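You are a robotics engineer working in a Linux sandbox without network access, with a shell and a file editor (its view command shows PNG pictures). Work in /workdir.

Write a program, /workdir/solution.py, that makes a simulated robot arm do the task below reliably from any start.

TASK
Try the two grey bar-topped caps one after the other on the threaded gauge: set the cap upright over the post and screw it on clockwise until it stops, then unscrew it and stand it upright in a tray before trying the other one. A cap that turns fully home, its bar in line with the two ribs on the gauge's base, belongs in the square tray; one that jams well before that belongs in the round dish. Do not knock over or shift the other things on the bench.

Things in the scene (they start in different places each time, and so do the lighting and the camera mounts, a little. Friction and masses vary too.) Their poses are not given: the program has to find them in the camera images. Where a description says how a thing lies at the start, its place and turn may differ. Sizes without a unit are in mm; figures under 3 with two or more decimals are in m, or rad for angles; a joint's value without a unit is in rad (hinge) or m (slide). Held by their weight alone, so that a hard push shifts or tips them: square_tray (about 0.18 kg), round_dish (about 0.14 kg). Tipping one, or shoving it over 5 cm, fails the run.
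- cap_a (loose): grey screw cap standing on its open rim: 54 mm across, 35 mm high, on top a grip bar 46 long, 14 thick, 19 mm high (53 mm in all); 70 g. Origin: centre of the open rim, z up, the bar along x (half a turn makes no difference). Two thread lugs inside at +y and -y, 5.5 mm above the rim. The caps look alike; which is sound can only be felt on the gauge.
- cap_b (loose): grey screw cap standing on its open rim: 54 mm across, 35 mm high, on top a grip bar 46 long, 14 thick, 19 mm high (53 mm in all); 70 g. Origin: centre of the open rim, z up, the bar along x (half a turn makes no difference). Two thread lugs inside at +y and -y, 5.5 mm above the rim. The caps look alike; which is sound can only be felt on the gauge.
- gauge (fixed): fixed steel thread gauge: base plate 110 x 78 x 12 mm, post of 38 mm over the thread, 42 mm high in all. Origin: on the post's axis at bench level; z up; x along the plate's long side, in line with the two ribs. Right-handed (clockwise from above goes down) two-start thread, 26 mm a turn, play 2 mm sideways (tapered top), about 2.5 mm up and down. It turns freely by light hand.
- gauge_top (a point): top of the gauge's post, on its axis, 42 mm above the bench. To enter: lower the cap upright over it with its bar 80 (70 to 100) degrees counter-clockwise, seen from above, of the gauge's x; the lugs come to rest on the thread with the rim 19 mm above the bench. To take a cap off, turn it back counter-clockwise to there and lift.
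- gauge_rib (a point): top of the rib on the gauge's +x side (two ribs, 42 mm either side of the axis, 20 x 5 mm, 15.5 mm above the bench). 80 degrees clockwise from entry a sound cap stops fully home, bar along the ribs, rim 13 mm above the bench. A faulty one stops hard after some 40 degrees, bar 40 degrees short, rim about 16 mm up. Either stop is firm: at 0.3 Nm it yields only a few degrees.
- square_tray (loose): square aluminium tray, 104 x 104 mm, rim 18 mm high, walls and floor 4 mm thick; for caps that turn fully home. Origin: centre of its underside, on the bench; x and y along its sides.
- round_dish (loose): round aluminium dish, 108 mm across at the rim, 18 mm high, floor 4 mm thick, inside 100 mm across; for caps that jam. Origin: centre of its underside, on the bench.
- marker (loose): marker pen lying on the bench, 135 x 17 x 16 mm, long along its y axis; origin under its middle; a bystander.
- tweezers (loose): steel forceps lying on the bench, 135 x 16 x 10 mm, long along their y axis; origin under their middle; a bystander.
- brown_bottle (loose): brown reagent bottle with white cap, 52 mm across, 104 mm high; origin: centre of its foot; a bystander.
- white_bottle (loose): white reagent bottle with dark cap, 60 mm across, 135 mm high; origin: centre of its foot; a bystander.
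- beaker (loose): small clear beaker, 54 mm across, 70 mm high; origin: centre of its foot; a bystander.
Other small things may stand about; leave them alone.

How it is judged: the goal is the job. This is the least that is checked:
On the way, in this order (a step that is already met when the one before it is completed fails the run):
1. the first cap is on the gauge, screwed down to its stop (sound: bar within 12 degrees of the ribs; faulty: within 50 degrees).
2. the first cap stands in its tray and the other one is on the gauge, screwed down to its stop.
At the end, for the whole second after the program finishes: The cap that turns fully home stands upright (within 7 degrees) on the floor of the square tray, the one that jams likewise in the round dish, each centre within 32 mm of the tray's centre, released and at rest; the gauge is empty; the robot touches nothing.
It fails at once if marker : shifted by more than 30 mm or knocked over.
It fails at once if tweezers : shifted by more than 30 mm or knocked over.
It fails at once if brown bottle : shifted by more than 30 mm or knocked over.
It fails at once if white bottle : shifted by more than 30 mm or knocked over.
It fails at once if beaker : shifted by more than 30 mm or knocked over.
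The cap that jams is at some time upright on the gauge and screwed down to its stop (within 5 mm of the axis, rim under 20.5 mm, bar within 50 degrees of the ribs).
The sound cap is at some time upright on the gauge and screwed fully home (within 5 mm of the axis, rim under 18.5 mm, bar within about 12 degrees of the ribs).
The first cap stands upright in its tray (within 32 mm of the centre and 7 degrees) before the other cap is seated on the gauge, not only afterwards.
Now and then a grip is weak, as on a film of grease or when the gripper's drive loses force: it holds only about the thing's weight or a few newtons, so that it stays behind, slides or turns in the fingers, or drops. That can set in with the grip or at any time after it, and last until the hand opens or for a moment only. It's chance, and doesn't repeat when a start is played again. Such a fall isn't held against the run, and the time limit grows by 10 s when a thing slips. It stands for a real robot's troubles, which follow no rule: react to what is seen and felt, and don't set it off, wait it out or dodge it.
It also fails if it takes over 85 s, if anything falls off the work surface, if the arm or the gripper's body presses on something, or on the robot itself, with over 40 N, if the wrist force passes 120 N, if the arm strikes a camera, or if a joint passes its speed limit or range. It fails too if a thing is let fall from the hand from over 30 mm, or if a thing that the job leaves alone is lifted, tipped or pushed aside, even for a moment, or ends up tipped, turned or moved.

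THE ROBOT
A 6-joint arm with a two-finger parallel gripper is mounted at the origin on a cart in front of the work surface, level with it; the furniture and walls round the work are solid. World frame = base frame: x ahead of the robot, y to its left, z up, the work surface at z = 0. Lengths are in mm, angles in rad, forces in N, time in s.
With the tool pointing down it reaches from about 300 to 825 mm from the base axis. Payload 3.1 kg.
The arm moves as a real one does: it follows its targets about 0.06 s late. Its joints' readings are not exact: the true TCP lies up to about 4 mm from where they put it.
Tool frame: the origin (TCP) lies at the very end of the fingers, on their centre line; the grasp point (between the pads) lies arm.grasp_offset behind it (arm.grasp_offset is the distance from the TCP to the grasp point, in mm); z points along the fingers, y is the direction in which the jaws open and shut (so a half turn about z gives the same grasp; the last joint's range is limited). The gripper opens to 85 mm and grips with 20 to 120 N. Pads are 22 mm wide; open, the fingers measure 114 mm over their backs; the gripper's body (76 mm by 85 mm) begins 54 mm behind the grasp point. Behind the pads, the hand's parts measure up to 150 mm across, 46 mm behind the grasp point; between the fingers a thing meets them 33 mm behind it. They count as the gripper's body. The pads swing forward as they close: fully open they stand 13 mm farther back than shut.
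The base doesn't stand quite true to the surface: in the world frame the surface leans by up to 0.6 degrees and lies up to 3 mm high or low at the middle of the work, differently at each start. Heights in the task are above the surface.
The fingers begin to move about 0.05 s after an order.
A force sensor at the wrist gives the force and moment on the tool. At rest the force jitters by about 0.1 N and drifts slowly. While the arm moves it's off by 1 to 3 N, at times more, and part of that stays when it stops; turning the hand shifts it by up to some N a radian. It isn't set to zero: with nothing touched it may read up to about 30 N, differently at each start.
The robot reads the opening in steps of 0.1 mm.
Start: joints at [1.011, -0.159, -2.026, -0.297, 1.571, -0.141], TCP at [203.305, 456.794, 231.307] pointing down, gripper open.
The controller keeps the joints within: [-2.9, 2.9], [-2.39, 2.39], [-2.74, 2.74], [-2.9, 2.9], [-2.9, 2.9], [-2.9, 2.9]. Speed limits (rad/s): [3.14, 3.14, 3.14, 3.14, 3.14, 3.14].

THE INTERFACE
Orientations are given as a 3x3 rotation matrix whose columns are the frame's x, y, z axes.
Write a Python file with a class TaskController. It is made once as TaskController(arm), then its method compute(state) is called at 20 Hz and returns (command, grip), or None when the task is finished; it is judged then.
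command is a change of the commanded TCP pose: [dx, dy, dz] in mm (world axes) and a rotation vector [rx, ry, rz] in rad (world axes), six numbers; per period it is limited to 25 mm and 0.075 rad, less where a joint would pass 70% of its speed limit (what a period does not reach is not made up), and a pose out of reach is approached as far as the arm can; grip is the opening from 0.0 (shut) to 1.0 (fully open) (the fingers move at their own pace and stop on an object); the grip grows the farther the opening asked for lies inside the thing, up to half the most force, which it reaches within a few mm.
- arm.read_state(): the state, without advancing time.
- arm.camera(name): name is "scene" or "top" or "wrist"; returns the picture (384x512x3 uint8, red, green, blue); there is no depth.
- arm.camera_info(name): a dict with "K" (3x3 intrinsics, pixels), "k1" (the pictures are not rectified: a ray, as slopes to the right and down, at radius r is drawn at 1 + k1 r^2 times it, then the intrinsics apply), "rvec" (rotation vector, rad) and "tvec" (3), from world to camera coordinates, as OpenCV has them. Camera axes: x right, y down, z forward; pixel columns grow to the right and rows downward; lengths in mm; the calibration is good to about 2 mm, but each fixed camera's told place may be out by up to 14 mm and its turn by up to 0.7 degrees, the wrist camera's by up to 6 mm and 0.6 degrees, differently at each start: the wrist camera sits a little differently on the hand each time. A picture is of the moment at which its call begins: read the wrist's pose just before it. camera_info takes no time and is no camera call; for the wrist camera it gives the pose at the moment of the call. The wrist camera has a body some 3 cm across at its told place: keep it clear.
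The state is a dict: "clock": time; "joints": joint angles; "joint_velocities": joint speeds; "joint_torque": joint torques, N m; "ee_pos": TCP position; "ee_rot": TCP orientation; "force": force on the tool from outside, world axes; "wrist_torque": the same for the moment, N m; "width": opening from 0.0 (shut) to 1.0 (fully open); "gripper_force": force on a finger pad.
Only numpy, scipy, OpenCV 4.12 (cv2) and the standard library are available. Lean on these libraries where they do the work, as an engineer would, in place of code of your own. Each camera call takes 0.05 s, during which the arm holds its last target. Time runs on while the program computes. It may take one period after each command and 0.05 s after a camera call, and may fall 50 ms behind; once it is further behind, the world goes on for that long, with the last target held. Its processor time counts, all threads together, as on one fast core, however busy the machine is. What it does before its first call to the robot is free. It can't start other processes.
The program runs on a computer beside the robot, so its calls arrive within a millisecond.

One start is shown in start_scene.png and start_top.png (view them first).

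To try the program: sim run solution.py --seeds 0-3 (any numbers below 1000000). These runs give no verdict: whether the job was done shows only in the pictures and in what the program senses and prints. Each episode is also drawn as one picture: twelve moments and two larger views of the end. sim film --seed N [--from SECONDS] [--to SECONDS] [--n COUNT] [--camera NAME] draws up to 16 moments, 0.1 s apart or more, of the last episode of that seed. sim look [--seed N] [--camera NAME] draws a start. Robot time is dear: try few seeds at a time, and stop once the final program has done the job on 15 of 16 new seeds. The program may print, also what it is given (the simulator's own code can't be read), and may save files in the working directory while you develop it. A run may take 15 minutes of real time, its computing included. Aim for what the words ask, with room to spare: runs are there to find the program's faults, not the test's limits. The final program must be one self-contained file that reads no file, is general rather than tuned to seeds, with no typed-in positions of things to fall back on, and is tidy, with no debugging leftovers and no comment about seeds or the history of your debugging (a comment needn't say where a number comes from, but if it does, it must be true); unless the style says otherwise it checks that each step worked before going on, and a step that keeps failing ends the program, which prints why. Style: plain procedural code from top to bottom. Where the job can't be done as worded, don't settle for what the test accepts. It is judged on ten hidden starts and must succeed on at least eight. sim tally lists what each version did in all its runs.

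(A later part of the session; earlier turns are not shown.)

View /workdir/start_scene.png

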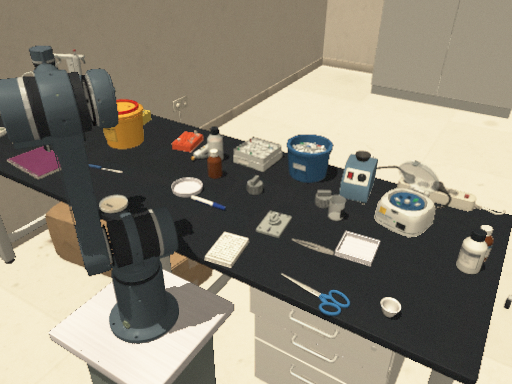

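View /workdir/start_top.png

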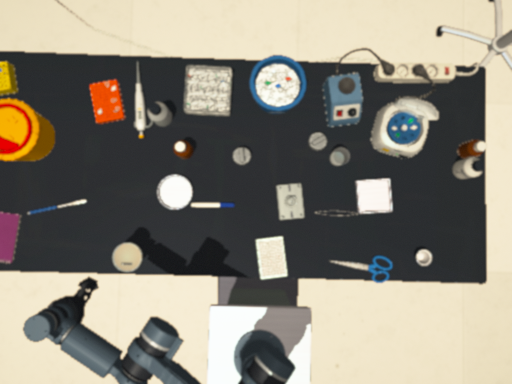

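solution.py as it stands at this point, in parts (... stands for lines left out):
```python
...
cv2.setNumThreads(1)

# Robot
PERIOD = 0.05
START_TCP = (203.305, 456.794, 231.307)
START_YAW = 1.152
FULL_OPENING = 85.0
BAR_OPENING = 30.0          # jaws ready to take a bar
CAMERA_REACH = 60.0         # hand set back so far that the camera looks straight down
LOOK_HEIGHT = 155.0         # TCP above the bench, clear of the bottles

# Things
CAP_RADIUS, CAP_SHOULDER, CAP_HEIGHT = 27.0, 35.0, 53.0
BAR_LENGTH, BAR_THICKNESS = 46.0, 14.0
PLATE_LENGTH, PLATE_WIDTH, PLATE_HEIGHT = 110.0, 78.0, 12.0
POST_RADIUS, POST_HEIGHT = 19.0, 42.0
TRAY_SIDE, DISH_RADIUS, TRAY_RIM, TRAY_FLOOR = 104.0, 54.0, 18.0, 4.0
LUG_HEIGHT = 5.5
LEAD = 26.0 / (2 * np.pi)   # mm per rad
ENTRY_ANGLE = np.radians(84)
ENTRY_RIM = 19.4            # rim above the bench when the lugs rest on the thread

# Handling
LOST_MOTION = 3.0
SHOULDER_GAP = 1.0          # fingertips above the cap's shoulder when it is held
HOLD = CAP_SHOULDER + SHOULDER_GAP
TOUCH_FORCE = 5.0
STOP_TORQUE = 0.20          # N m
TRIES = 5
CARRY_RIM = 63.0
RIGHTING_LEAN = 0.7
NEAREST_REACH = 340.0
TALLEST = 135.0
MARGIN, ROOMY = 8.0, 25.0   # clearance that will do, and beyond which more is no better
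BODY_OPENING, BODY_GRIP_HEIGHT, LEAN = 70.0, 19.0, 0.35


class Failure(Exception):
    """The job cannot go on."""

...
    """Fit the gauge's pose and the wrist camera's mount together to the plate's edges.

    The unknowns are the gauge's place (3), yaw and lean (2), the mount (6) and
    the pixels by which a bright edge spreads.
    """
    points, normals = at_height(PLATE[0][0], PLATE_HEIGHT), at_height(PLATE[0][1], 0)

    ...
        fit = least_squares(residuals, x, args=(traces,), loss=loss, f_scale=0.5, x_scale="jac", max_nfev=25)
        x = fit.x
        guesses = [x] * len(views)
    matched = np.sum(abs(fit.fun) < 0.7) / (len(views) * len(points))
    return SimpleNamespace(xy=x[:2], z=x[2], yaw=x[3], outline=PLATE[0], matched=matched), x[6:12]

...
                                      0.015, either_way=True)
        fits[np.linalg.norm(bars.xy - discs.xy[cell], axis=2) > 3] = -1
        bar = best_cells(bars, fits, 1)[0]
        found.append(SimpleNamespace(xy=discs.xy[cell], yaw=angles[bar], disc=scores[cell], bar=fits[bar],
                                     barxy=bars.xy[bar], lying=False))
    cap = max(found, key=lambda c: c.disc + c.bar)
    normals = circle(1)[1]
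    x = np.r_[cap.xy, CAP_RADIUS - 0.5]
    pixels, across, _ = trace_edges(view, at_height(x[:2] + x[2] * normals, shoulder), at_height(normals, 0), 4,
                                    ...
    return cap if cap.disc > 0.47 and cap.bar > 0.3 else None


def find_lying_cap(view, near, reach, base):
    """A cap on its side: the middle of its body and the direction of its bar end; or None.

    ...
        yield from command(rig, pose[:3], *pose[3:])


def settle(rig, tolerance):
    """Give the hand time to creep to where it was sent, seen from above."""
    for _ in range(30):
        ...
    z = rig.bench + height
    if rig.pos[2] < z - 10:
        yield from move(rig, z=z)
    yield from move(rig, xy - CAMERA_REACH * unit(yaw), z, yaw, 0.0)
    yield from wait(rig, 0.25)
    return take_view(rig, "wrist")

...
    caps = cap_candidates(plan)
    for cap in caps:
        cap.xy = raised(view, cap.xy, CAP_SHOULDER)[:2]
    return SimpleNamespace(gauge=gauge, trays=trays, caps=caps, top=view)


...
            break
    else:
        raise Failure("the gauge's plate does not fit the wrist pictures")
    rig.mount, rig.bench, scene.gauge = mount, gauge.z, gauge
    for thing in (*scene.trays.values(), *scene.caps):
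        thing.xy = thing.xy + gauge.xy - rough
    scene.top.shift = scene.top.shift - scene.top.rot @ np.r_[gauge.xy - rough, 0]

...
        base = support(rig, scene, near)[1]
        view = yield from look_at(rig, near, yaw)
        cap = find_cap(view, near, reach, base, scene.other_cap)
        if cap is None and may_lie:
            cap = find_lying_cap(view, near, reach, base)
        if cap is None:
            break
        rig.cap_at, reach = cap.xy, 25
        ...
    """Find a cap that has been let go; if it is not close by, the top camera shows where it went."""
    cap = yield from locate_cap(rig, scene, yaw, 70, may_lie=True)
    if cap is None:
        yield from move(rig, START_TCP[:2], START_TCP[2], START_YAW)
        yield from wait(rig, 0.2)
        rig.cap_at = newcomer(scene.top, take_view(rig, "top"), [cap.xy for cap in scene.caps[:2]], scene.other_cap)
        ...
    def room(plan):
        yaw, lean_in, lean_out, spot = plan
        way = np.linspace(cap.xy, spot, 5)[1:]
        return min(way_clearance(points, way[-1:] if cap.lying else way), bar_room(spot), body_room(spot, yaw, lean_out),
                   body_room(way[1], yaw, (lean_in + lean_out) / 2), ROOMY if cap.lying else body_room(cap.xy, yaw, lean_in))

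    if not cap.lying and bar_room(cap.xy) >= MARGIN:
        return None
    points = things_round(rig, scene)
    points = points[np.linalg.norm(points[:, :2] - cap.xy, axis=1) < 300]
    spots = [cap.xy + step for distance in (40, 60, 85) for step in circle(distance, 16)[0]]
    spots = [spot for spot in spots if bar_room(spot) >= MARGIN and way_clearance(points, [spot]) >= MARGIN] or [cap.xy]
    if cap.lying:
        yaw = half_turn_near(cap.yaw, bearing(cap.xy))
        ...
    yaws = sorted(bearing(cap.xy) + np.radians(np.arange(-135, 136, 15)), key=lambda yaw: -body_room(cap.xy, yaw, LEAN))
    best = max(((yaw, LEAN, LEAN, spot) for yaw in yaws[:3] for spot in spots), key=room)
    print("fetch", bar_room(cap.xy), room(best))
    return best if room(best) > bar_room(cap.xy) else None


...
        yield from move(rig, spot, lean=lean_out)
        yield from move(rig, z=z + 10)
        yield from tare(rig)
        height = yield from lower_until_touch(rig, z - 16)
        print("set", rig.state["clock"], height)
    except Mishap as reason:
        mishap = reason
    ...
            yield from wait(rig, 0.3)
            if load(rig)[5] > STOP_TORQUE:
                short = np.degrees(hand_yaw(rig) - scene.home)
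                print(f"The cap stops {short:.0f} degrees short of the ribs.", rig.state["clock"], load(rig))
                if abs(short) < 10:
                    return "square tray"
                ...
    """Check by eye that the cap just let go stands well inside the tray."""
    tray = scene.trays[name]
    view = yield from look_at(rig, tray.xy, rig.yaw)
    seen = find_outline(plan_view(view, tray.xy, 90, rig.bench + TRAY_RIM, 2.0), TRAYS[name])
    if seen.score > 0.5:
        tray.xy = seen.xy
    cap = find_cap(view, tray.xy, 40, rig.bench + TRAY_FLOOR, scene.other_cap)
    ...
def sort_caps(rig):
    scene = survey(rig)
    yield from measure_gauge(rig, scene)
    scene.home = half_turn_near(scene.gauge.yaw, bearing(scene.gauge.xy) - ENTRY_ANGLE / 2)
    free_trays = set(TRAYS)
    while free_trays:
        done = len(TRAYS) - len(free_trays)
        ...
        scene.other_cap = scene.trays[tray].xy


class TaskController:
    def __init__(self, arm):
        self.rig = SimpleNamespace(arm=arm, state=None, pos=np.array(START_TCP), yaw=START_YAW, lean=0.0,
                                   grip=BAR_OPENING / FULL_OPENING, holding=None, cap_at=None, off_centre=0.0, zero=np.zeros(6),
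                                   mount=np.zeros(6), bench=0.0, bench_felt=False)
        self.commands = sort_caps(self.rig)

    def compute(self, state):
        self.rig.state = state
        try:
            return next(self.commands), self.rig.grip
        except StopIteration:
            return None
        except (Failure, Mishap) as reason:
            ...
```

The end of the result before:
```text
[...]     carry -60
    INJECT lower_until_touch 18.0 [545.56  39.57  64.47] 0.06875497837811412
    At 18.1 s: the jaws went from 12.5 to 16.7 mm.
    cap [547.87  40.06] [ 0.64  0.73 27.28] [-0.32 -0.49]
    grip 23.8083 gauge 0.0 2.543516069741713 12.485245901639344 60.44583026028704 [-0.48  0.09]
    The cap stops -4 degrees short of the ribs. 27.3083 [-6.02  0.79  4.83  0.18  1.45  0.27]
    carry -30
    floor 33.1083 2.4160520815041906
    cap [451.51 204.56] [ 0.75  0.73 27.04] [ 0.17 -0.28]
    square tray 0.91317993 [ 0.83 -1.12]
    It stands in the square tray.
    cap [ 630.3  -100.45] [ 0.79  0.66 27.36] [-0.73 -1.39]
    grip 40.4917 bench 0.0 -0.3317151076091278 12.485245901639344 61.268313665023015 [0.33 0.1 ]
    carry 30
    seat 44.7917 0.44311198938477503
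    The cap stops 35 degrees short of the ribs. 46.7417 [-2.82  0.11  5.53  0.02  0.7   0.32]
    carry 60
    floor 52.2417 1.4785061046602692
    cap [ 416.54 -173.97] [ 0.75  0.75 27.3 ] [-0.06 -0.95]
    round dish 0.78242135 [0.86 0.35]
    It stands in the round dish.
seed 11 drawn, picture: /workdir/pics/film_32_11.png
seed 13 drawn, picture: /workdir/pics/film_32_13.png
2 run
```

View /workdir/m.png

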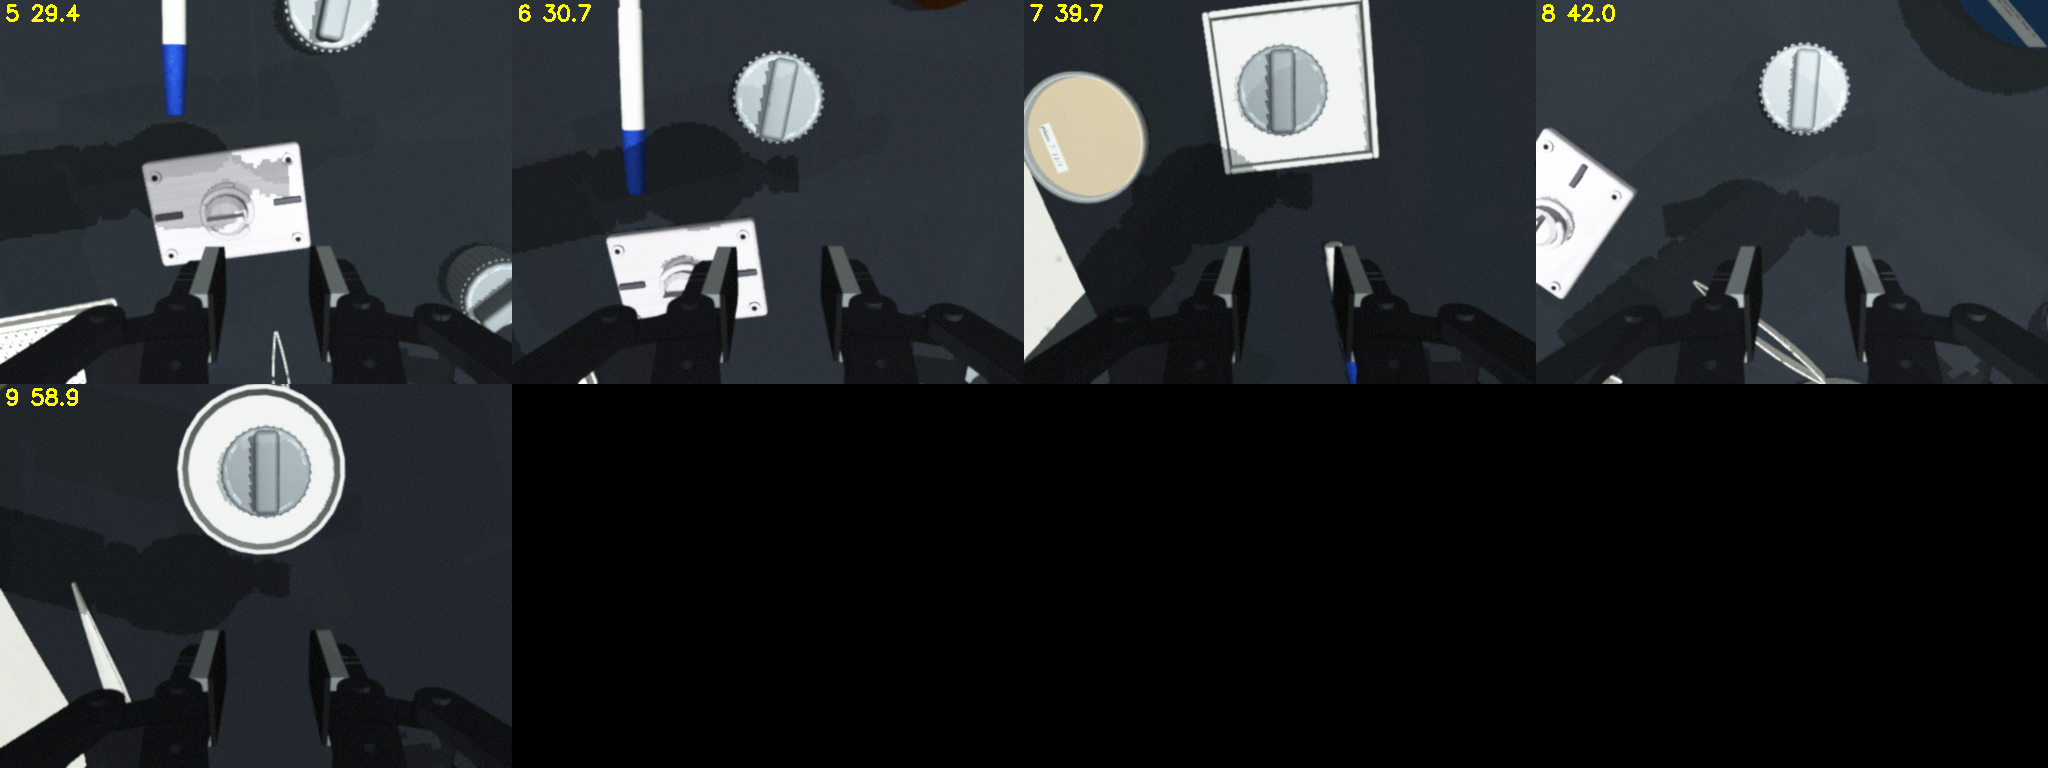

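```bash
cd /workdir; python3 - <<'E'
import re
s=open('solution.py').read()
def sub(a,b,new):
    global s
    i=s.index(a);j=s.index(b,i);s=s[:i]+new+s[j:]
def rep(a,b):
    global s
    assert a in s,a
    s=s.replace(a,b)
s=re.sub(r'^ *print\(("(cap|gauge|grip|seat|floor|carry|fetch|lying|body|set)"|name), .*\n','',s,flags=re.M)
rep(''', rig.state["clock"], load(rig))''',')')
rep("        height = yield from lower_until_touch(rig, z - 16)\n","""        if (yield from lower_until_touch(rig, z - 16)) is None:
            raise Mishap("nothing bears the cap")
""")
sub("# Robot","class Failure",'''# Robot
PERIOD = 0.05
START_TCP = (203.305, 456.794, 231.307)
START_YAW = 1.152
FULL_OPENING = 85.0
NEAREST_REACH = 340.0
LOST_MOTION = 3.0           # taken up by the joints' friction when the hand reverses upwards
CAMERA_REACH = 60.0         # hand set back so far that the camera is above the thing looked at

# Things
CAP_RADIUS, CAP_SHOULDER, CAP_HEIGHT, LUG_HEIGHT = 27.0, 35.0, 53.0, 5.5
BAR_LENGTH, BAR_THICKNESS = 46.0, 14.0
PLATE_LENGTH, PLATE_WIDTH, PLATE_HEIGHT = 110.0, 78.0, 12.0
POST_RADIUS, POST_HEIGHT = 19.0, 42.0
TRAY_SIDE, DISH_RADIUS, TRAY_RIM, TRAY_FLOOR = 104.0, 54.0, 18.0, 4.0
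TALLEST = 135.0
LEAD = 26.0 / (2 * np.pi)   # mm per rad
ENTRY_ANGLE = np.radians(84)
ENTRY_RIM = 19.4            # rim above the bench when the lugs rest on the thread

# Handling
LOOK_HEIGHT = TALLEST + 20  # TCP above the bench when travelling empty
HOLD = CAP_SHOULDER + 1     # TCP above the rim of a cap held by its bar
CARRY_RIM = CAP_HEIGHT + 10
BAR_OPENING = 30.0
BODY_OPENING, BODY_GRIP_HEIGHT = 70.0, 19.0
LEAN = 0.35                 # of the hand, away from a tall thing
RIGHTING_LEAN = 0.7         # of the hand, to either side, when it rights a lying cap
MARGIN, ROOMY = 8.0, 25.0   # clearance that will do, and beyond which more is no better
TOUCH_FORCE = 5.0
STOP_TORQUE = 0.2           # N m
TRIES = 5


''')
rep("    matched = np.sum(abs(fit.fun) < 0.7) /","    matched = np.sum(abs(fit.fun[:-9]) < 0.7) /")
rep('''    the pixels by which a bright edge spreads.
''','''    the pixels by which a bright edge spreads; the last nine are known to be small.
''')
rep('''disc=scores[cell], bar=fits[bar],
                                     barxy=bars.xy[bar], lying=False))''','''disc=scores[cell], bar=fits[bar], lying=False))''')
sub("    normals = circle(1)[1]","def find_lying_cap",'''    if cap.disc < 0.45 or cap.bar < 0.3:
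        return None

    def ring(x):
        return at_height(x[:2] + x[2] * normals, shoulder)

    normals, guess = circle(1)[1], np.r_[cap.xy, CAP_RADIUS - 0.5]
    pixels, across, _ = trace_edges(view, ring(guess), at_height(normals, 0), 4, either_way=True)
    cap.xy = least_squares(lambda x: ((project(view, ring(x)) - pixels) * across).sum(1), guess,
                           loss="soft_l1", f_scale=0.7).x[:2]
    return cap


''')
rep('''        if cap is None and may_lie:
            cap = find_lying_cap(view, near, reach, base)
''','''        if may_lie and (cap is None or cap.disc < 0.6):
            cap = find_lying_cap(view, near, reach, base) or cap
''')
rep('''    yield from move(rig, xy - CAMERA_REACH * unit(yaw), z, yaw, 0.0)
''','''    yield from travel(rig, xy - CAMERA_REACH * unit(yaw), z, yaw)
''')
rep("yield from move(rig, START_TCP[:2], START_TCP[2], START_YAW)","yield from travel(rig, START_TCP[:2], START_TCP[2], START_YAW)")
rep("def settle(",'''def travel(rig, xy, z, yaw):
    """Move the empty hand, upright, on a way that curves round the robot's base."""
    yield from move(rig, xy, z, yaw, lean=0.0, bow=40 * (bearing(rig.pos) - bearing(xy)))


def settle(''')
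rep("rig.bench + TRAY_RIM, 2.0), TRAYS[name])\n    if seen.score > 0.5:","rig.bench + TRAY_RIM, 3.0), TRAYS[name])\n    if seen.score > 0.5 and np.linalg.norm(seen.xy - tray.xy) < 25:")
rep("    return SimpleNamespace(gauge=gauge, trays=trays, caps=caps, top=view)","    return SimpleNamespace(top=view, gauge=gauge, trays=trays, caps=caps, other_cap=None, obstacles=None, home=None)")
rep("    scene.home = half_turn_near(scene.gauge.yaw, bearing(scene.gauge.xy) - ENTRY_ANGLE / 2)\n","")
rep("    rig.mount, rig.bench, scene.gauge = mount, gauge.z, gauge\n","    rig.mount, rig.bench, scene.gauge = mount, gauge.z, gauge\n    scene.home = half_turn_near(gauge.yaw, bearing(gauge.xy) - ENTRY_ANGLE / 2)\n")
rep('''    return best if room(best) > bar_room(cap.xy) else None''','''    return best if room(best) > bar_room(cap.xy) else None''')
rep('''        return min(way_clearance(points, way[-1:] if cap.lying else way), bar_room(spot), body_room(spot, yaw, lean_out),
                   body_room(way[1], yaw, (lean_in + lean_out) / 2), ROOMY if cap.lying else body_room(cap.xy, yaw, lean_in))
''','''        at_end = min(bar_room(spot), body_room(spot, yaw, lean_out), way_clearance(points, [spot]))
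        if cap.lying:
            return at_end
        return min(at_end, way_clearance(points, way), *(body_room(xy, yaw, lean_in) for xy in (cap.xy, way[1])))
''')
rep('''    spots = [spot for spot in spots if bar_room(spot) >= MARGIN and way_clearance(points, [spot]) >= MARGIN] or [cap.xy]''','''    spots = [spot for spot in spots if min(bar_room(spot), way_clearance(points, [spot])) >= MARGIN] or spots''')
sub("class TaskController","        self.commands",'''class TaskController:
    def __init__(self, arm):
        self.rig = SimpleNamespace(
            arm=arm, state=None,
            pos=np.array(START_TCP), yaw=START_YAW, lean=0.0, grip=BAR_OPENING / FULL_OPENING,  # as commanded
            holding=None,       # the jaws' opening while they hold a cap
            off_centre=0.0,     # of the held cap, along its bar
            cap_at=None,        # last known place of the cap in work
            zero=np.zeros(6),   # of the force sensor
            mount=np.zeros(6),  # error of the wrist camera's told pose
            bench=0.0, bench_felt=False)
''')
open('solution.py','w').write(s)
E
cat solution.py; awk 'length>120{print FILENAME": "FNR}' solution.py
```

```text
"""Try two screw caps on a thread gauge and sort them into a tray and a dish.

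The top camera gives the rough layout. The wrist camera, calibrated on the
gauge's plate, gives the exact places. Heights and the screw's stop are felt
with the wrist's force sensor.

Every function that moves the arm is a generator that yields one command per
period. Lengths are in mm, angles in rad, forces in N.
"""
from types import SimpleNamespace

import cv2
import numpy as np
from scipy.ndimage import binary_erosion, binary_fill_holes, gaussian_filter1d, map_coordinates
from scipy.optimize import least_squares
from scipy.spatial import cKDTree
from scipy.spatial.distance import cdist
from scipy.spatial.transform import Rotation

cv2.setNumThreads(1)

# Robot
PERIOD = 0.05
START_TCP = (203.305, 456.794, 231.307)
START_YAW = 1.152
FULL_OPENING = 85.0
NEAREST_REACH = 340.0
LOST_MOTION = 3.0           # taken up by the joints' friction when the hand reverses upwards
CAMERA_REACH = 60.0         # hand set back so far that the camera is above the thing looked at

# Things
CAP_RADIUS, CAP_SHOULDER, CAP_HEIGHT, LUG_HEIGHT = 27.0, 35.0, 53.0, 5.5
BAR_LENGTH, BAR_THICKNESS = 46.0, 14.0
PLATE_LENGTH, PLATE_WIDTH, PLATE_HEIGHT = 110.0, 78.0, 12.0
POST_RADIUS, POST_HEIGHT = 19.0, 42.0
TRAY_SIDE, DISH_RADIUS, TRAY_RIM, TRAY_FLOOR = 104.0, 54.0, 18.0, 4.0
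TALLEST = 135.0
LEAD = 26.0 / (2 * np.pi)   # mm per rad
ENTRY_ANGLE = np.radians(84)
ENTRY_RIM = 19.4            # rim above the bench when the lugs rest on the thread

# Handling
LOOK_HEIGHT = TALLEST + 20  # TCP above the bench when travelling empty
HOLD = CAP_SHOULDER + 1     # TCP above the rim of a cap held by its bar
CARRY_RIM = CAP_HEIGHT + 10
BAR_OPENING = 30.0
BODY_OPENING, BODY_GRIP_HEIGHT = 70.0, 19.0
LEAN = 0.35                 # of the hand, away from a tall thing
RIGHTING_LEAN = 0.7         # of the hand, to either side, when it rights a lying cap
MARGIN, ROOMY = 8.0, 25.0   # clearance that will do, and beyond which more is no better
TOUCH_FORCE = 5.0
STOP_TORQUE = 0.2           # N m
TRIES = 5


class Failure(Exception):
    """The job cannot go on."""


class Mishap(Exception):
    """A step went wrong; the cap has to be found and gripped anew."""


# ---------------------------------------------------------------- geometry

def unit(angle):
    return np.array([np.cos(angle), np.sin(angle)])


def turn2(angle):
    return np.array([unit(angle), unit(angle + np.pi / 2)]).T


def half_turn_near(angle, reference):
    """The one of angle + k pi that lies nearest to the reference."""
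    return reference + (angle - reference + np.pi / 2) % np.pi - np.pi / 2


def bearing(xy):
    return np.arctan2(xy[1], xy[0])


def hand_frame(yaw, lean=0.0):
    """The hand pointing down, its camera towards yaw, its top leaning back from there."""
    return Rotation.from_euler("ZYX", [yaw, -lean, np.pi]).as_matrix()


def hand_blocks(width):
    """Fingers, links, body and camera as blocks: start behind the TCP, middle in x, half sizes in x and y."""
    return ((0, 0, 14, width / 2 + 10), (20, 0, 14, width / 2 + 24), (36, 0, 20, width / 2 + 34),
            (55, 0, 20, 55 + width / 4), (72, 0, 38, 43), (122, 60, 28, 20))


def hand_clearance(points, pos, yaw, lean, width):
    """The least distance from the points to the hand, or to the room it sweeps coming in along its axis."""
    x, y, z = ((points - pos) @ hand_frame(yaw, lean)).T
    clearance = ROOMY
    for behind, middle, half_x, half_y in hand_blocks(width):
        gaps = np.array([behind + z, abs(x - middle) - half_x, abs(y) - half_y])
        distances = np.linalg.norm(np.maximum(gaps, 0), axis=0) + np.minimum(gaps.max(axis=0), 0)
        clearance = distances.min(initial=clearance)
    return clearance


def way_clearance(points, way):
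    """The least distance, seen from above, from the points to a cap taken along the way."""
    return np.min(cdist(points[:, :2], way) - CAP_RADIUS, initial=ROOMY)


def circle(radius, n=72):
    """An outline: points and their outward normals."""
    normals = unit(np.linspace(0, 2 * np.pi, n, endpoint=False)).T
    return radius * normals, normals


def rectangle(length, width, n=20):
    t, one = np.linspace(-0.45, 0.45, n), np.ones(n)
    points = np.r_[np.c_[t * length, one * width / 2], np.c_[one * length / 2, t * width]]
    normals = np.r_[np.c_[0 * one, one], np.c_[one, 0 * one]]
    return np.r_[points, -points], np.r_[normals, -normals]


def outline_of(thing, grown=0.0):
    points, normals = thing.outline
    return thing.xy + (points + grown * normals) @ turn2(thing.yaw).T


PLATE = (rectangle(PLATE_LENGTH, PLATE_WIDTH), np.radians(np.arange(-90, 90, 5)))
TRAYS = {"square tray": (rectangle(TRAY_SIDE, TRAY_SIDE), np.radians(np.arange(0, 90, 5))),
         "round dish": (circle(DISH_RADIUS), np.zeros(1))}


# ------------------------------------------------------------------ vision

def take_view(rig, name):
    info = rig.arm.camera_info(name)
    image = rig.arm.camera(name)
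    return SimpleNamespace(
        image=image, grey=cv2.cvtColor(image, cv2.COLOR_RGB2GRAY).astype(np.float32),
        rot=Rotation.from_rotvec(np.array(info["rvec"])).as_matrix(), shift=np.array(info["tvec"]),
        K=np.array(info["K"]), k1=info["k1"], mount=rig.mount if name == "wrist" else np.zeros(6))


def project(view, points, mount=None):
    """Pixels of world points; mount is the camera's shift and turn from its told pose."""
    mount = view.mount if mount is None else mount
    local = (points @ view.rot.T + view.shift - mount[:3]) @ Rotation.from_rotvec(mount[3:]).as_matrix()
    slope = local[..., :2] / local[..., 2:]
    slope = slope * (1 + view.k1 * (slope ** 2).sum(-1, keepdims=True))
    return slope * np.diag(view.K)[:2] + view.K[:2, 2]


def at_height(xy, z):
    return np.concatenate([xy, np.full(xy.shape[:-1] + (1,), z)], axis=-1)


def plan_view(view, centre, half_size, z, step):
    """The picture redrawn as a map of the level plane at height z, with its edges.

    Edges are complex numbers that point from bright to dark; their size is the
    relative change in brightness per cell.
    """
    half_size = np.broadcast_to(half_size, 2)
    axes = [c + np.arange(-h, h + step / 2, step) for c, h in zip(centre, half_size)]
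    xy = np.dstack(np.meshgrid(*axes))
    pixels = project(view, at_height(xy, z)).astype(np.float32)
    image = cv2.remap(view.image, pixels, None, cv2.INTER_LINEAR, borderMode=cv2.BORDER_REPLICATE)
    level = np.log(cv2.cvtColor(image, cv2.COLOR_RGB2GRAY).astype(np.float32) + 20)
    edges = -(cv2.Sobel(level, cv2.CV_32F, 1, 0) + 1j * cv2.Sobel(level, cv2.CV_32F, 0, 1)) / 8
    return SimpleNamespace(xy=xy, step=step, image=image, edges=edges)


def outline_scores(plan, outline, angles, faint, either_way=False):
    """How well (up to 1) the outline fits at each cell, and at which angle.

    The outline is bright inside unless either_way; edges below faint count little.
    """
    power = 2 if either_way else 1
    field = (plan.edges / np.hypot(abs(plan.edges), faint)) ** power
    parts = [np.ascontiguousarray(part, np.float32) for part in (field.real, field.imag)]
    points, normals = outline
    half = int(np.linalg.norm(points, axis=1).max() / plan.step) + 2
    scores = []
    for angle in angles:
        cells = np.rint(points @ turn2(angle).T / plan.step).astype(int) + half
        kernel = np.zeros((2 * half + 1, 2 * half + 1), np.complex64)
        np.add.at(kernel, (cells[:, 1], cells[:, 0]), (normals @ turn2(angle).T @ [1, 1j]) ** power)
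        scores.append(sum(cv2.filter2D(part, -1, weights / len(points), borderType=cv2.BORDER_CONSTANT)
                          for part, weights in zip(parts, (kernel.real, kernel.imag))))
    return np.max(scores, axis=0), angles[np.argmax(scores, axis=0)]


def best_cells(plan, scores, count, apart=30.0):
    scores, cells = scores.copy(), []
    for _ in range(count):
        column, row = cv2.minMaxLoc(scores)[3]
        cells.append((row, column))
        cv2.circle(scores, (column, row), int(apart / plan.step), -1, -1)
    return cells


def find_outline(plan, shape, faint=0.12):
    scores, angles = outline_scores(plan, *shape, faint)
    cell = best_cells(plan, scores, 1)[0]
    return SimpleNamespace(xy=plan.xy[cell].copy(), yaw=angles[cell], score=scores[cell], outline=shape[0])


def bench_plan(view):
    """The part of the bench within the arm's reach."""
    return plan_view(view, (560, 0), (310, 560), TRAY_RIM, 2.5)


def raised(view, xy, z):
    """Points at height z that the top camera sees in line with points of its plan view."""
    eye = -view.rot.T @ view.shift
    return at_height(eye[:2] + (xy - eye[:2]) * (eye[2] - z) / (eye[2] - TRAY_RIM), z)


def cap_candidates(plan):
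    """Cap-sized discs in the top view, those with straight lines across and no ring inside first."""
    scores, _ = outline_scores(plan, circle(CAP_RADIUS + 0.5), np.zeros(1), 0.06)
    found = []
    for cell in best_cells(plan, scores, 6):
        spokes = (plan.xy - plan.xy[cell]) @ [1, 1j]
        inside = abs(spokes) < 20
        lines = (plan.edges[inside] / np.hypot(abs(plan.edges[inside]), 0.06)) ** 2
        weight = abs(lines).sum() + 1e-9
        rings = (lines * np.exp(-2j * np.angle(spokes[inside]))).real.sum()
        white = max(np.percentile(plan.image[inside], 75) / 255 - 0.75, 0)
        found.append(SimpleNamespace(xy=plan.xy[cell].copy(), yaw=np.angle(-lines.sum()) / 2, outline=circle(CAP_RADIUS), lying=False,
                                     score=scores[cell] + 0.3 * (abs(lines.sum()) - rings) / weight - white))
    return sorted(found, key=lambda cap: -cap.score)


def other_things(view, known):
    """Points on the outlines of all but the known things.

    One picture tells no heights, so whatever is thicker than a pen is taken to
    reach as high as the tallest bottle.
    """
    plan = bench_plan(view)
    bench = np.minimum(cv2.medianBlur(plan.image, 75), np.median(plan.image, axis=(0, 1)) + 20)
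    excess = plan.image - bench
    mask = ((excess.max(axis=2) > 18) | (np.ptp(excess, axis=2) > 20)).astype(np.uint8)
    for thing in known:
        corners = (outline_of(thing, 8) - plan.xy[0, 0]) / plan.step
        cv2.fillConvexPoly(mask, cv2.convexHull(np.rint(corners).astype(np.int32)), 0)
    disc = cv2.getStructuringElement(cv2.MORPH_ELLIPSE, (11, 11))
    mask = binary_fill_holes(cv2.morphologyEx(mask, cv2.MORPH_CLOSE, np.ones((5, 5))))
    bulky = cv2.dilate(cv2.morphologyEx(mask.astype(np.uint8), cv2.MORPH_OPEN, disc), disc) & mask
    low, tall = (plan.xy[(area > 0) & ~binary_erosion(area)][::2] for area in (mask, bulky))
    return np.vstack([at_height(low, TRAY_RIM)] + [raised(view, tall, z) for z in np.linspace(45, TALLEST, 4)])


def newcomer(before, after, left_places, ignore):
    """Where the top camera sees a cap-sized thing that was not there before."""
    plans = [bench_plan(SimpleNamespace(**{**vars(before), "image": view.image})) for view in (before, after)]
    xy, change = plans[0].xy, (plans[1].image.astype(np.float32) - plans[0].image).mean(axis=2)
    for place in left_places:
        change[(np.linalg.norm(xy - place, axis=2) < CAP_RADIUS + 12) & (change < 0)] = 0
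    change[np.linalg.norm(xy - ignore, axis=2) < CAP_RADIUS + 20] = 0
    change = cv2.GaussianBlur(np.minimum(abs(change), 70), (0, 0), 15 / plans[0].step)
    return xy[best_cells(plans[0], change, 1)[0]]


def trace_edges(view, points, normals, reach, mount=None, either_way=False):
    """The strongest edge within reach pixels across each outline point: pixels, normals, strengths."""
    pixels = project(view, points, mount)
    along = project(view, points + np.cross([0, 0, 1], normals), mount) - pixels
    across = along[:, ::-1] * [-1, 1] / np.linalg.norm(along, axis=1, keepdims=True)
    offsets = np.arange(-reach, reach + 0.1, 0.25)
    samples = pixels[:, None] + offsets[None, :, None] * across[:, None]
    profile = map_coordinates(view.grey, [samples[..., 1], samples[..., 0]], order=1, mode="nearest")
    fall = -4 * gaussian_filter1d(profile, 3, axis=1, order=1, mode="nearest")
    fall = abs(fall) if either_way else fall
    return pixels + offsets[fall.argmax(axis=1), None] * across, across, fall.max(axis=1)


def fit_gauge(views, sightings):
    """Fit the gauge's pose and the wrist camera's mount together to the plate's edges.

    The unknowns are the gauge's place (3), yaw and lean (2), the mount (6) and
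    the pixels by which a bright edge spreads; the last nine are known to be small.
    """
    points, normals = at_height(PLATE[0][0], PLATE_HEIGHT), at_height(PLATE[0][1], 0)

    def placed(x):
        rot = (Rotation.from_rotvec([x[4], x[5], 0]) * Rotation.from_rotvec([0, 0, x[3]])).as_matrix()
        return points @ rot.T + x[:3], normals @ rot.T

    def residuals(x, traces):
        plate = placed(x)[0]
        gaps = [(((project(view, plate, x[6:12]) - pixels) * across).sum(1) + x[12])[strength > 6]
                for view, (pixels, across, strength) in zip(views, traces)]
        return np.concatenate(gaps + [x[4:6] / 0.008, x[6:9] / 4, x[9:12] / 0.008, x[12:] / 0.4])

    yaw = sightings[0].yaw
    guesses = [np.r_[seen.xy, 0, half_turn_near(seen.yaw, yaw), np.zeros(9)] for seen in sightings]
    x = np.mean(guesses, axis=0)
    for reach, loss in ((10, "soft_l1"), (5, "cauchy"), (3, "cauchy")):
        traces = [trace_edges(view, *placed(guess), reach, guess[6:12]) for view, guess in zip(views, guesses)]
        fit = least_squares(residuals, x, args=(traces,), loss=loss, f_scale=0.5, x_scale="jac", max_nfev=25)
        x = fit.x
        guesses = [x] * len(views)
    matched = np.sum(abs(fit.fun[:-9]) < 0.7) / (len(views) * len(points))
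    return SimpleNamespace(xy=x[:2], z=x[2], yaw=x[3], outline=PLATE[0], matched=matched), x[6:12]


def find_cap(view, near, reach, base, ignore):
    """The upright cap within reach of a place, its rim at height base, or None."""
    shoulder = base + CAP_SHOULDER - 3
    discs = plan_view(view, near, reach + 35, shoulder, 1.0)
    scores, _ = outline_scores(discs, circle(CAP_RADIUS - 0.5), np.zeros(1), 0.03, either_way=True)
    scores[np.linalg.norm(discs.xy - near, axis=2) > reach] = -1
    scores[np.linalg.norm(discs.xy - ignore, axis=2) < CAP_RADIUS] = -1
    found = []
    for cell in best_cells(discs, scores, 3, apart=10):
        bars = plan_view(view, discs.xy[cell], 30, base + CAP_HEIGHT - 2, 0.6)
        fits, angles = outline_scores(bars, rectangle(BAR_LENGTH, BAR_THICKNESS), np.radians(np.arange(0, 180, 3)),
                                      0.015, either_way=True)
        fits[np.linalg.norm(bars.xy - discs.xy[cell], axis=2) > 3] = -1
        bar = best_cells(bars, fits, 1)[0]
        found.append(SimpleNamespace(xy=discs.xy[cell], yaw=angles[bar], disc=scores[cell], bar=fits[bar], lying=False))
    cap = max(found, key=lambda c: c.disc + c.bar)
    if cap.disc < 0.45 or cap.bar < 0.3:
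        return None

    def ring(x):
< truncated lines 329-556 >
...nch + TRAY_RIM),
                      at_height(scene.gauge.xy + circle(POST_RADIUS)[0], rig.bench + POST_HEIGHT),
                      at_height(scene.other_cap + circle(CAP_RADIUS)[0], rig.bench + CAP_HEIGHT),
                      *(at_height(outline_of(tray), rig.bench + TRAY_RIM) for tray in scene.trays.values())])


def locate_cap(rig, scene, yaw, reach, may_lie=False):
    """Find the cap near its last known place, looking again if it was not straight below; or None."""
    for _ in range(3):
        near = rig.cap_at
        base = support(rig, scene, near)[1]
        view = yield from look_at(rig, near, yaw)
        cap = find_cap(view, near, reach, base, scene.other_cap)
        if may_lie and (cap is None or cap.disc < 0.6):
            cap = find_lying_cap(view, near, reach, base) or cap
        if cap is None:
            break
        rig.cap_at, reach = cap.xy, 25
        if np.linalg.norm(cap.xy - near) < 15 and support(rig, scene, cap.xy)[1] == base:
            break
    return cap


def find_again(rig, scene, yaw):
    """Find a cap that has been let go; if it is not close by, the top camera shows where it went."""
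    cap = yield from locate_cap(rig, scene, yaw, 70, may_lie=True)
    if cap is None:
        yield from travel(rig, START_TCP[:2], START_TCP[2], START_YAW)
        yield from wait(rig, 0.2)
        rig.cap_at = newcomer(scene.top, take_view(rig, "top"), [cap.xy for cap in scene.caps[:2]], scene.other_cap)
        cap = yield from locate_cap(rig, scene, bearing(rig.cap_at), 35, may_lie=True)
    if cap is None:
        raise Failure("the cap is not to be seen, neither upright nor on its side")
    return cap


def bar_yaw(rig, cap):
    """The yaw at which to grip a bar: the one nearer the hand's, as far as the wrist allows."""
    return half_turn_near(cap.yaw, np.clip(rig.yaw, bearing(cap.xy) - 0.6, bearing(cap.xy) + 0.6))


def plan_shift(rig, scene, cap):
    """How to move a cap that lies, or whose bar the hand has no room to grip; None if there is no need.

    The plan is the hand's yaw, its lean when it grips the cap's round body and
    when it lets go, and the spot where it does so, chosen for the most room.
    """
    def bar_room(xy):
        pos = np.r_[xy, rig.bench + CAP_SHOULDER]
        return hand_clearance(scene.obstacles, pos, half_turn_near(cap.yaw, bearing(xy)), 0, BAR_OPENING)

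    def body_room(xy, yaw, lean):
        return hand_clearance(points, np.r_[xy, rig.bench + BODY_GRIP_HEIGHT], yaw, lean, BODY_OPENING)

    def room(plan):
        yaw, lean_in, lean_out, spot = plan
        way = np.linspace(cap.xy, spot, 5)[1:]
        at_end = min(bar_room(spot), body_room(spot, yaw, lean_out), way_clearance(points, [spot]))
        if cap.lying:
            return at_end
        return min(at_end, way_clearance(points, way), *(body_room(xy, yaw, lean_in) for xy in (cap.xy, way[1])))

    if not cap.lying and bar_room(cap.xy) >= MARGIN:
        return None
    points = things_round(rig, scene)
    points = points[np.linalg.norm(points[:, :2] - cap.xy, axis=1) < 300]
    spots = [cap.xy + step for distance in (40, 60, 85) for step in circle(distance, 16)[0]]
    spots = [spot for spot in spots if min(bar_room(spot), way_clearance(points, [spot])) >= MARGIN] or spots
    if cap.lying:
        yaw = half_turn_near(cap.yaw, bearing(cap.xy))
        lean = -RIGHTING_LEAN * np.cos(yaw - cap.yaw)
        return max(((yaw, lean, -lean, spot) for spot in spots), key=room)
    yaws = sorted(bearing(cap.xy) + np.radians(np.arange(-135, 136, 15)), key=lambda yaw: -body_room(cap.xy, yaw, LEAN))
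    best = max(((yaw, LEAN, LEAN, spot) for yaw in yaws[:3] for spot in spots), key=room)
    return best if room(best) > bar_room(cap.xy) else None


def shift_cap(rig, scene, cap, yaw, lean_in, lean_out, spot):
    """Take a cap by its round body and stand it on the spot; swinging the hand over rights a lying one."""
    def behind(xy, lean):
        return xy - rise * np.tan(lean) * unit(yaw)

    z = support(rig, scene, cap.xy)[1] + BODY_GRIP_HEIGHT + (3 if cap.lying else 0)
    rise = rig.bench + LOOK_HEIGHT - z
    xy = cap.xy + (3 * np.sign(lean_in) * unit(yaw) if cap.lying else 0)
    rig.grip = BODY_OPENING / FULL_OPENING
    yield from move(rig, behind(xy, lean_in), z + rise, yaw, lean_in)
    yield from move(rig, xy, z, speed=250)
    mishap = None
    try:
        yield from settle(rig, 2.0)
        yield from grip(rig, 2 * CAP_RADIUS)
        yield from move(rig, z=z + (32 if cap.lying else 10))
        yield from move(rig, spot, lean=lean_out)
        yield from move(rig, z=z + 10)
        yield from tare(rig)
        if (yield from lower_until_touch(rig, z - 16)) is None:
            raise Mishap("nothing bears the cap")
    except Mishap as reason:
        mishap = reason
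    yield from set_jaws(rig, BODY_OPENING)
    yield from move(rig, behind(rig.pos[:2], rig.lean), z + rise)
    rig.grip = BAR_OPENING / FULL_OPENING
    if mishap:
        raise mishap


def pick_up(rig, scene, cap, headroom):
    """Feel for the cap's shoulder with the open fingers, then grip the bar.

    A cap left at the gauge's entry may have tipped over its two lugs; it is
    gripped with the hand leaning alike and then stood upright. Returns how
    much higher than expected the cap stood.
    """
    place, base = support(rig, scene, cap.xy)
    yaw, lean = bar_yaw(rig, cap), 0.0
    if place == "gauge":
        yaw = half_turn_near(cap.yaw, scene.home + ENTRY_ANGLE / 2)
        tipped = (scene.gauge.xy - cap.xy) @ unit(yaw)
        if abs(tipped) > 4:
            lean = np.clip(tipped / (CAP_SHOULDER - LUG_HEIGHT), -LEAN, LEAN)
    yield from move(rig, cap.xy, yaw=yaw, lean=lean)
    yield from move(rig, z=base + CAP_SHOULDER + headroom)
    yield from settle(rig, 1.0)
    yield from tare(rig)
    shoulder = yield from lower_until_touch(rig, base + CAP_SHOULDER - 14)
    if shoulder is None:
        raise Mishap("the fingers did not meet the cap")
    yield from command(rig, rig.pos + [0, 0, LOST_MOTION], rig.yaw)
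    yield from grip(rig, BAR_THICKNESS)
    rig.off_centre = (cap.xy - tcp(rig)[:2]) @ unit(yaw)
    if lean:
        yield from move(rig, scene.gauge.xy, lean=0.0)
    return shoulder - CAP_SHOULDER - base


def carry(rig, scene, xy, yaw):
    """Take the held cap to above a place: low, round tall things, and over bare bench where possible."""
    goal = xy - rig.off_centre * unit(yaw)
    points = things_round(rig, scene)
    tall = points[points[:, 2] > rig.bench + CARRY_RIM]
    enough = np.clip(way_clearance(tall, [rig.pos[:2], goal]) - 2, 0, 2 * MARGIN)
    nearest = cKDTree(points[:, :2])
    costs = {}
    for bow in range(-90, 91, 15):
        way = bowed(rig.pos[:2], goal, bow, np.linspace(0, 1, 60))
        if way_clearance(tall, way) >= enough and np.linalg.norm(way, axis=1).min() > NEAREST_REACH:
            over_things = nearest.query(way[1:])[0] < CAP_RADIUS + 4
            costs[bow] = np.linalg.norm(np.diff(way, axis=0), axis=1) @ (1 + 3 * over_things)
    yield from move(rig, z=rig.bench + HOLD + (CARRY_RIM if costs else LOOK_HEIGHT))
    yield from move(rig, goal, yaw=yaw, speed=280, bow=min(costs, key=costs.get, default=0))


def set_on_gauge(rig, scene):
    """Lower the held cap over the post; True if it comes to rest on the thread."""
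    yield from carry(rig, scene, scene.gauge.xy, scene.home + ENTRY_ANGLE)
    yield from move(rig, z=rig.bench + HOLD + POST_HEIGHT + 10)
    yield from settle(rig, 0.6)
    yield from tare(rig)
    seat = rig.bench + HOLD + ENTRY_RIM
    height = yield from lower_until_touch(rig, seat - 12, compliant=True)
    return height is not None and abs(height - seat) < 6


def screw(rig, yaw, speed, stop_torque):
    """Turn along the thread to a yaw; True if a stop comes first."""
    direction = np.sign(yaw - rig.yaw)
    while direction * (yaw - rig.yaw) > 1e-6:
        turn = direction * min(speed * PERIOD, abs(yaw - rig.yaw))
        yield from command(rig, rig.pos + give_way(rig) + [0, 0, LEAD * turn], rig.yaw + turn)
        if -direction * load(rig)[5] > stop_torque:
            return True
    return False


def screw_to_stop(rig, scene):
    """Screw the cap down, slowly where a stop may come, and name the tray it belongs in."""
    for degrees, speed in ((47, 0.7), (30, 0.3), (7, 0.7), (-15, 0.3)):
        yaw = scene.home + np.radians(degrees)
        while rig.yaw > yaw + 1e-6:
            if not (yield from screw(rig, yaw, speed, STOP_TORQUE)):
                break
            yield from wait(rig, 0.3)
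            if load(rig)[5] > STOP_TORQUE:
                short = np.degrees(hand_yaw(rig) - scene.home)
                print(f"The cap stops {short:.0f} degrees short of the ribs.")
                if abs(short) < 10:
                    return "square tray"
                if 29 < short < 47:
                    return "round dish"
                return None
    return None


def take_off_gauge(rig, scene):
    """Unscrew the held cap to the entry angle and lift it clear of the post."""
    yield from screw(rig, rig.yaw + 0.07, 0.7, np.inf)
    yield from command(rig, rig.pos + [0, 0, LOST_MOTION], rig.yaw)
    if (yield from screw(rig, scene.home + ENTRY_ANGLE, 0.9, 0.6)):
        raise Mishap("the cap binds while it is unscrewed")
    yield from wait(rig, 0.15)
    while rig.pos[2] < rig.bench + HOLD + POST_HEIGHT + 3:
        yield from command(rig, np.r_[rig.pos[:2] + give_way(rig)[:2], rig.pos[2] + 1.5], rig.yaw)
        if load(rig)[2] < -20:
            raise Mishap("the cap does not come off the post")


def put_down(rig, scene, xy):
    """Stand the held cap at a place and let go once it is borne."""
    base = support(rig, scene, xy)[1]
    yaws = sorted(bearing(xy) + np.radians(np.arange(-90, 91, 10)), key=lambda yaw: abs(yaw - rig.yaw))
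    yaw = max(yaws, key=lambda yaw: hand_clearance(scene.obstacles, np.r_[xy, base + HOLD], yaw, 0, BAR_OPENING))
    yield from carry(rig, scene, xy, yaw)
    yield from move(rig, z=base + HOLD + 18)
    yield from wait(rig, 0.2)
    yield from tare(rig)
    height = yield from lower_until_touch(rig, base + HOLD - 16, speed=25)
    if height is None:
        raise Mishap("nothing bears the cap")
    yield from command(rig, rig.pos + [0, 0, LOST_MOTION], rig.yaw)
    yield from set_jaws(rig, BAR_OPENING)


def stands_in_tray(rig, scene, name):
    """Check by eye that the cap just let go stands well inside the tray."""
    tray = scene.trays[name]
    view = yield from look_at(rig, tray.xy, rig.yaw)
    seen = find_outline(plan_view(view, tray.xy, 90, rig.bench + TRAY_RIM, 3.0), TRAYS[name])
    if seen.score > 0.5 and np.linalg.norm(seen.xy - tray.xy) < 25:
        tray.xy = seen.xy
    cap = find_cap(view, tray.xy, 40, rig.bench + TRAY_FLOOR, scene.other_cap)
    return cap is not None and np.linalg.norm(cap.xy - tray.xy) < 20


def sort_cap(rig, scene, cap, free_trays):
    """Try one cap and stand it in its tray, taking it up again wherever a mishap leaves it."""
    origin, tray = cap.xy, None
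    for attempt in range(TRIES):
        try:
            if attempt:
                yield from let_go(rig)
                cap = yield from find_again(rig, scene, rig.yaw)
            place = support(rig, scene, cap.xy)[0]
            if place == tray and (yield from stands_in_tray(rig, scene, tray)):
                return tray
            shift = plan_shift(rig, scene, cap) if place == "bench" or cap.lying else None
            if shift:
                yield from shift_cap(rig, scene, cap, *shift)
                cap = yield from find_again(rig, scene, bar_yaw(rig, cap))
                if cap.lying:
                    raise Mishap("the cap lies on its side")
                place, origin = support(rig, scene, cap.xy)[0], cap.xy

            undisturbed = attempt == 0 or (place == "bench" and np.linalg.norm(cap.xy - origin) < 8)
            too_high = yield from pick_up(rig, scene, cap, 10 if undisturbed and rig.bench_felt else 17)
            if undisturbed:
                rig.bench, rig.bench_felt = rig.bench + too_high, True

            on_gauge = place == "gauge"
            if tray is None and not on_gauge and (undisturbed or too_high < 5):
                on_gauge = yield from set_on_gauge(rig, scene)
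            if tray is None and on_gauge:
                verdict = yield from screw_to_stop(rig, scene)
                tray = verdict if verdict in free_trays else None
            if on_gauge:
                yield from take_off_gauge(rig, scene)
            if tray is None:
                yield from put_down(rig, scene, origin)
                raise Mishap("the cap gave no clear result and is set back for a fresh grip")

            yield from put_down(rig, scene, scene.trays[tray].xy)
            if (yield from stands_in_tray(rig, scene, tray)):
                return tray
            raise Mishap(f"the cap does not stand in the {tray}")
        except Mishap as reason:
            print(f"At {rig.state['clock']:.1f} s: {reason}.")
    raise Failure(f"a cap is not sorted after {TRIES} tries")


def sort_caps(rig):
    scene = survey(rig)
    yield from measure_gauge(rig, scene)
    free_trays = set(TRAYS)
    while free_trays:
        done = len(TRAYS) - len(free_trays)
        if len(scene.caps) < 2:
            raise Failure("two caps are not to be found")
        rough = scene.caps[done]
        if not done:
            scene.other_cap = scene.caps[1].xy
        scene.obstacles = other_things(scene.top, [scene.gauge, *scene.trays.values(), *scene.caps[:2]])
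        shift = plan_shift(rig, scene, rough)
        rig.cap_at = rough.xy
        cap = yield from locate_cap(rig, scene, shift[0] if shift else bar_yaw(rig, rough), 30)
        if cap is None:
            del scene.caps[done]
            continue
        tray = yield from sort_cap(rig, scene, cap, free_trays)
        print(f"It stands in the {tray}.")
        free_trays.remove(tray)
        scene.other_cap = scene.trays[tray].xy


class TaskController:
    def __init__(self, arm):
        self.rig = SimpleNamespace(
            arm=arm, state=None,
            pos=np.array(START_TCP), yaw=START_YAW, lean=0.0, grip=BAR_OPENING / FULL_OPENING,  # as commanded
            holding=None,       # the jaws' opening while they hold a cap
            off_centre=0.0,     # of the held cap, along its bar
            cap_at=None,        # last known place of the cap in work
            zero=np.zeros(6),   # of the force sensor
            mount=np.zeros(6),  # error of the wrist camera's told pose
            bench=0.0, bench_felt=False)
        self.commands = sort_caps(self.rig)

    def compute(self, state):
        self.rig.state = state
        try:
            return next(self.commands), self.rig.grip
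        except StopIteration:
            return None
        except (Failure, Mishap) as reason:
            print(f"Stopped: {reason}")
            return None
solution.py: 230
solution.py: 430
```

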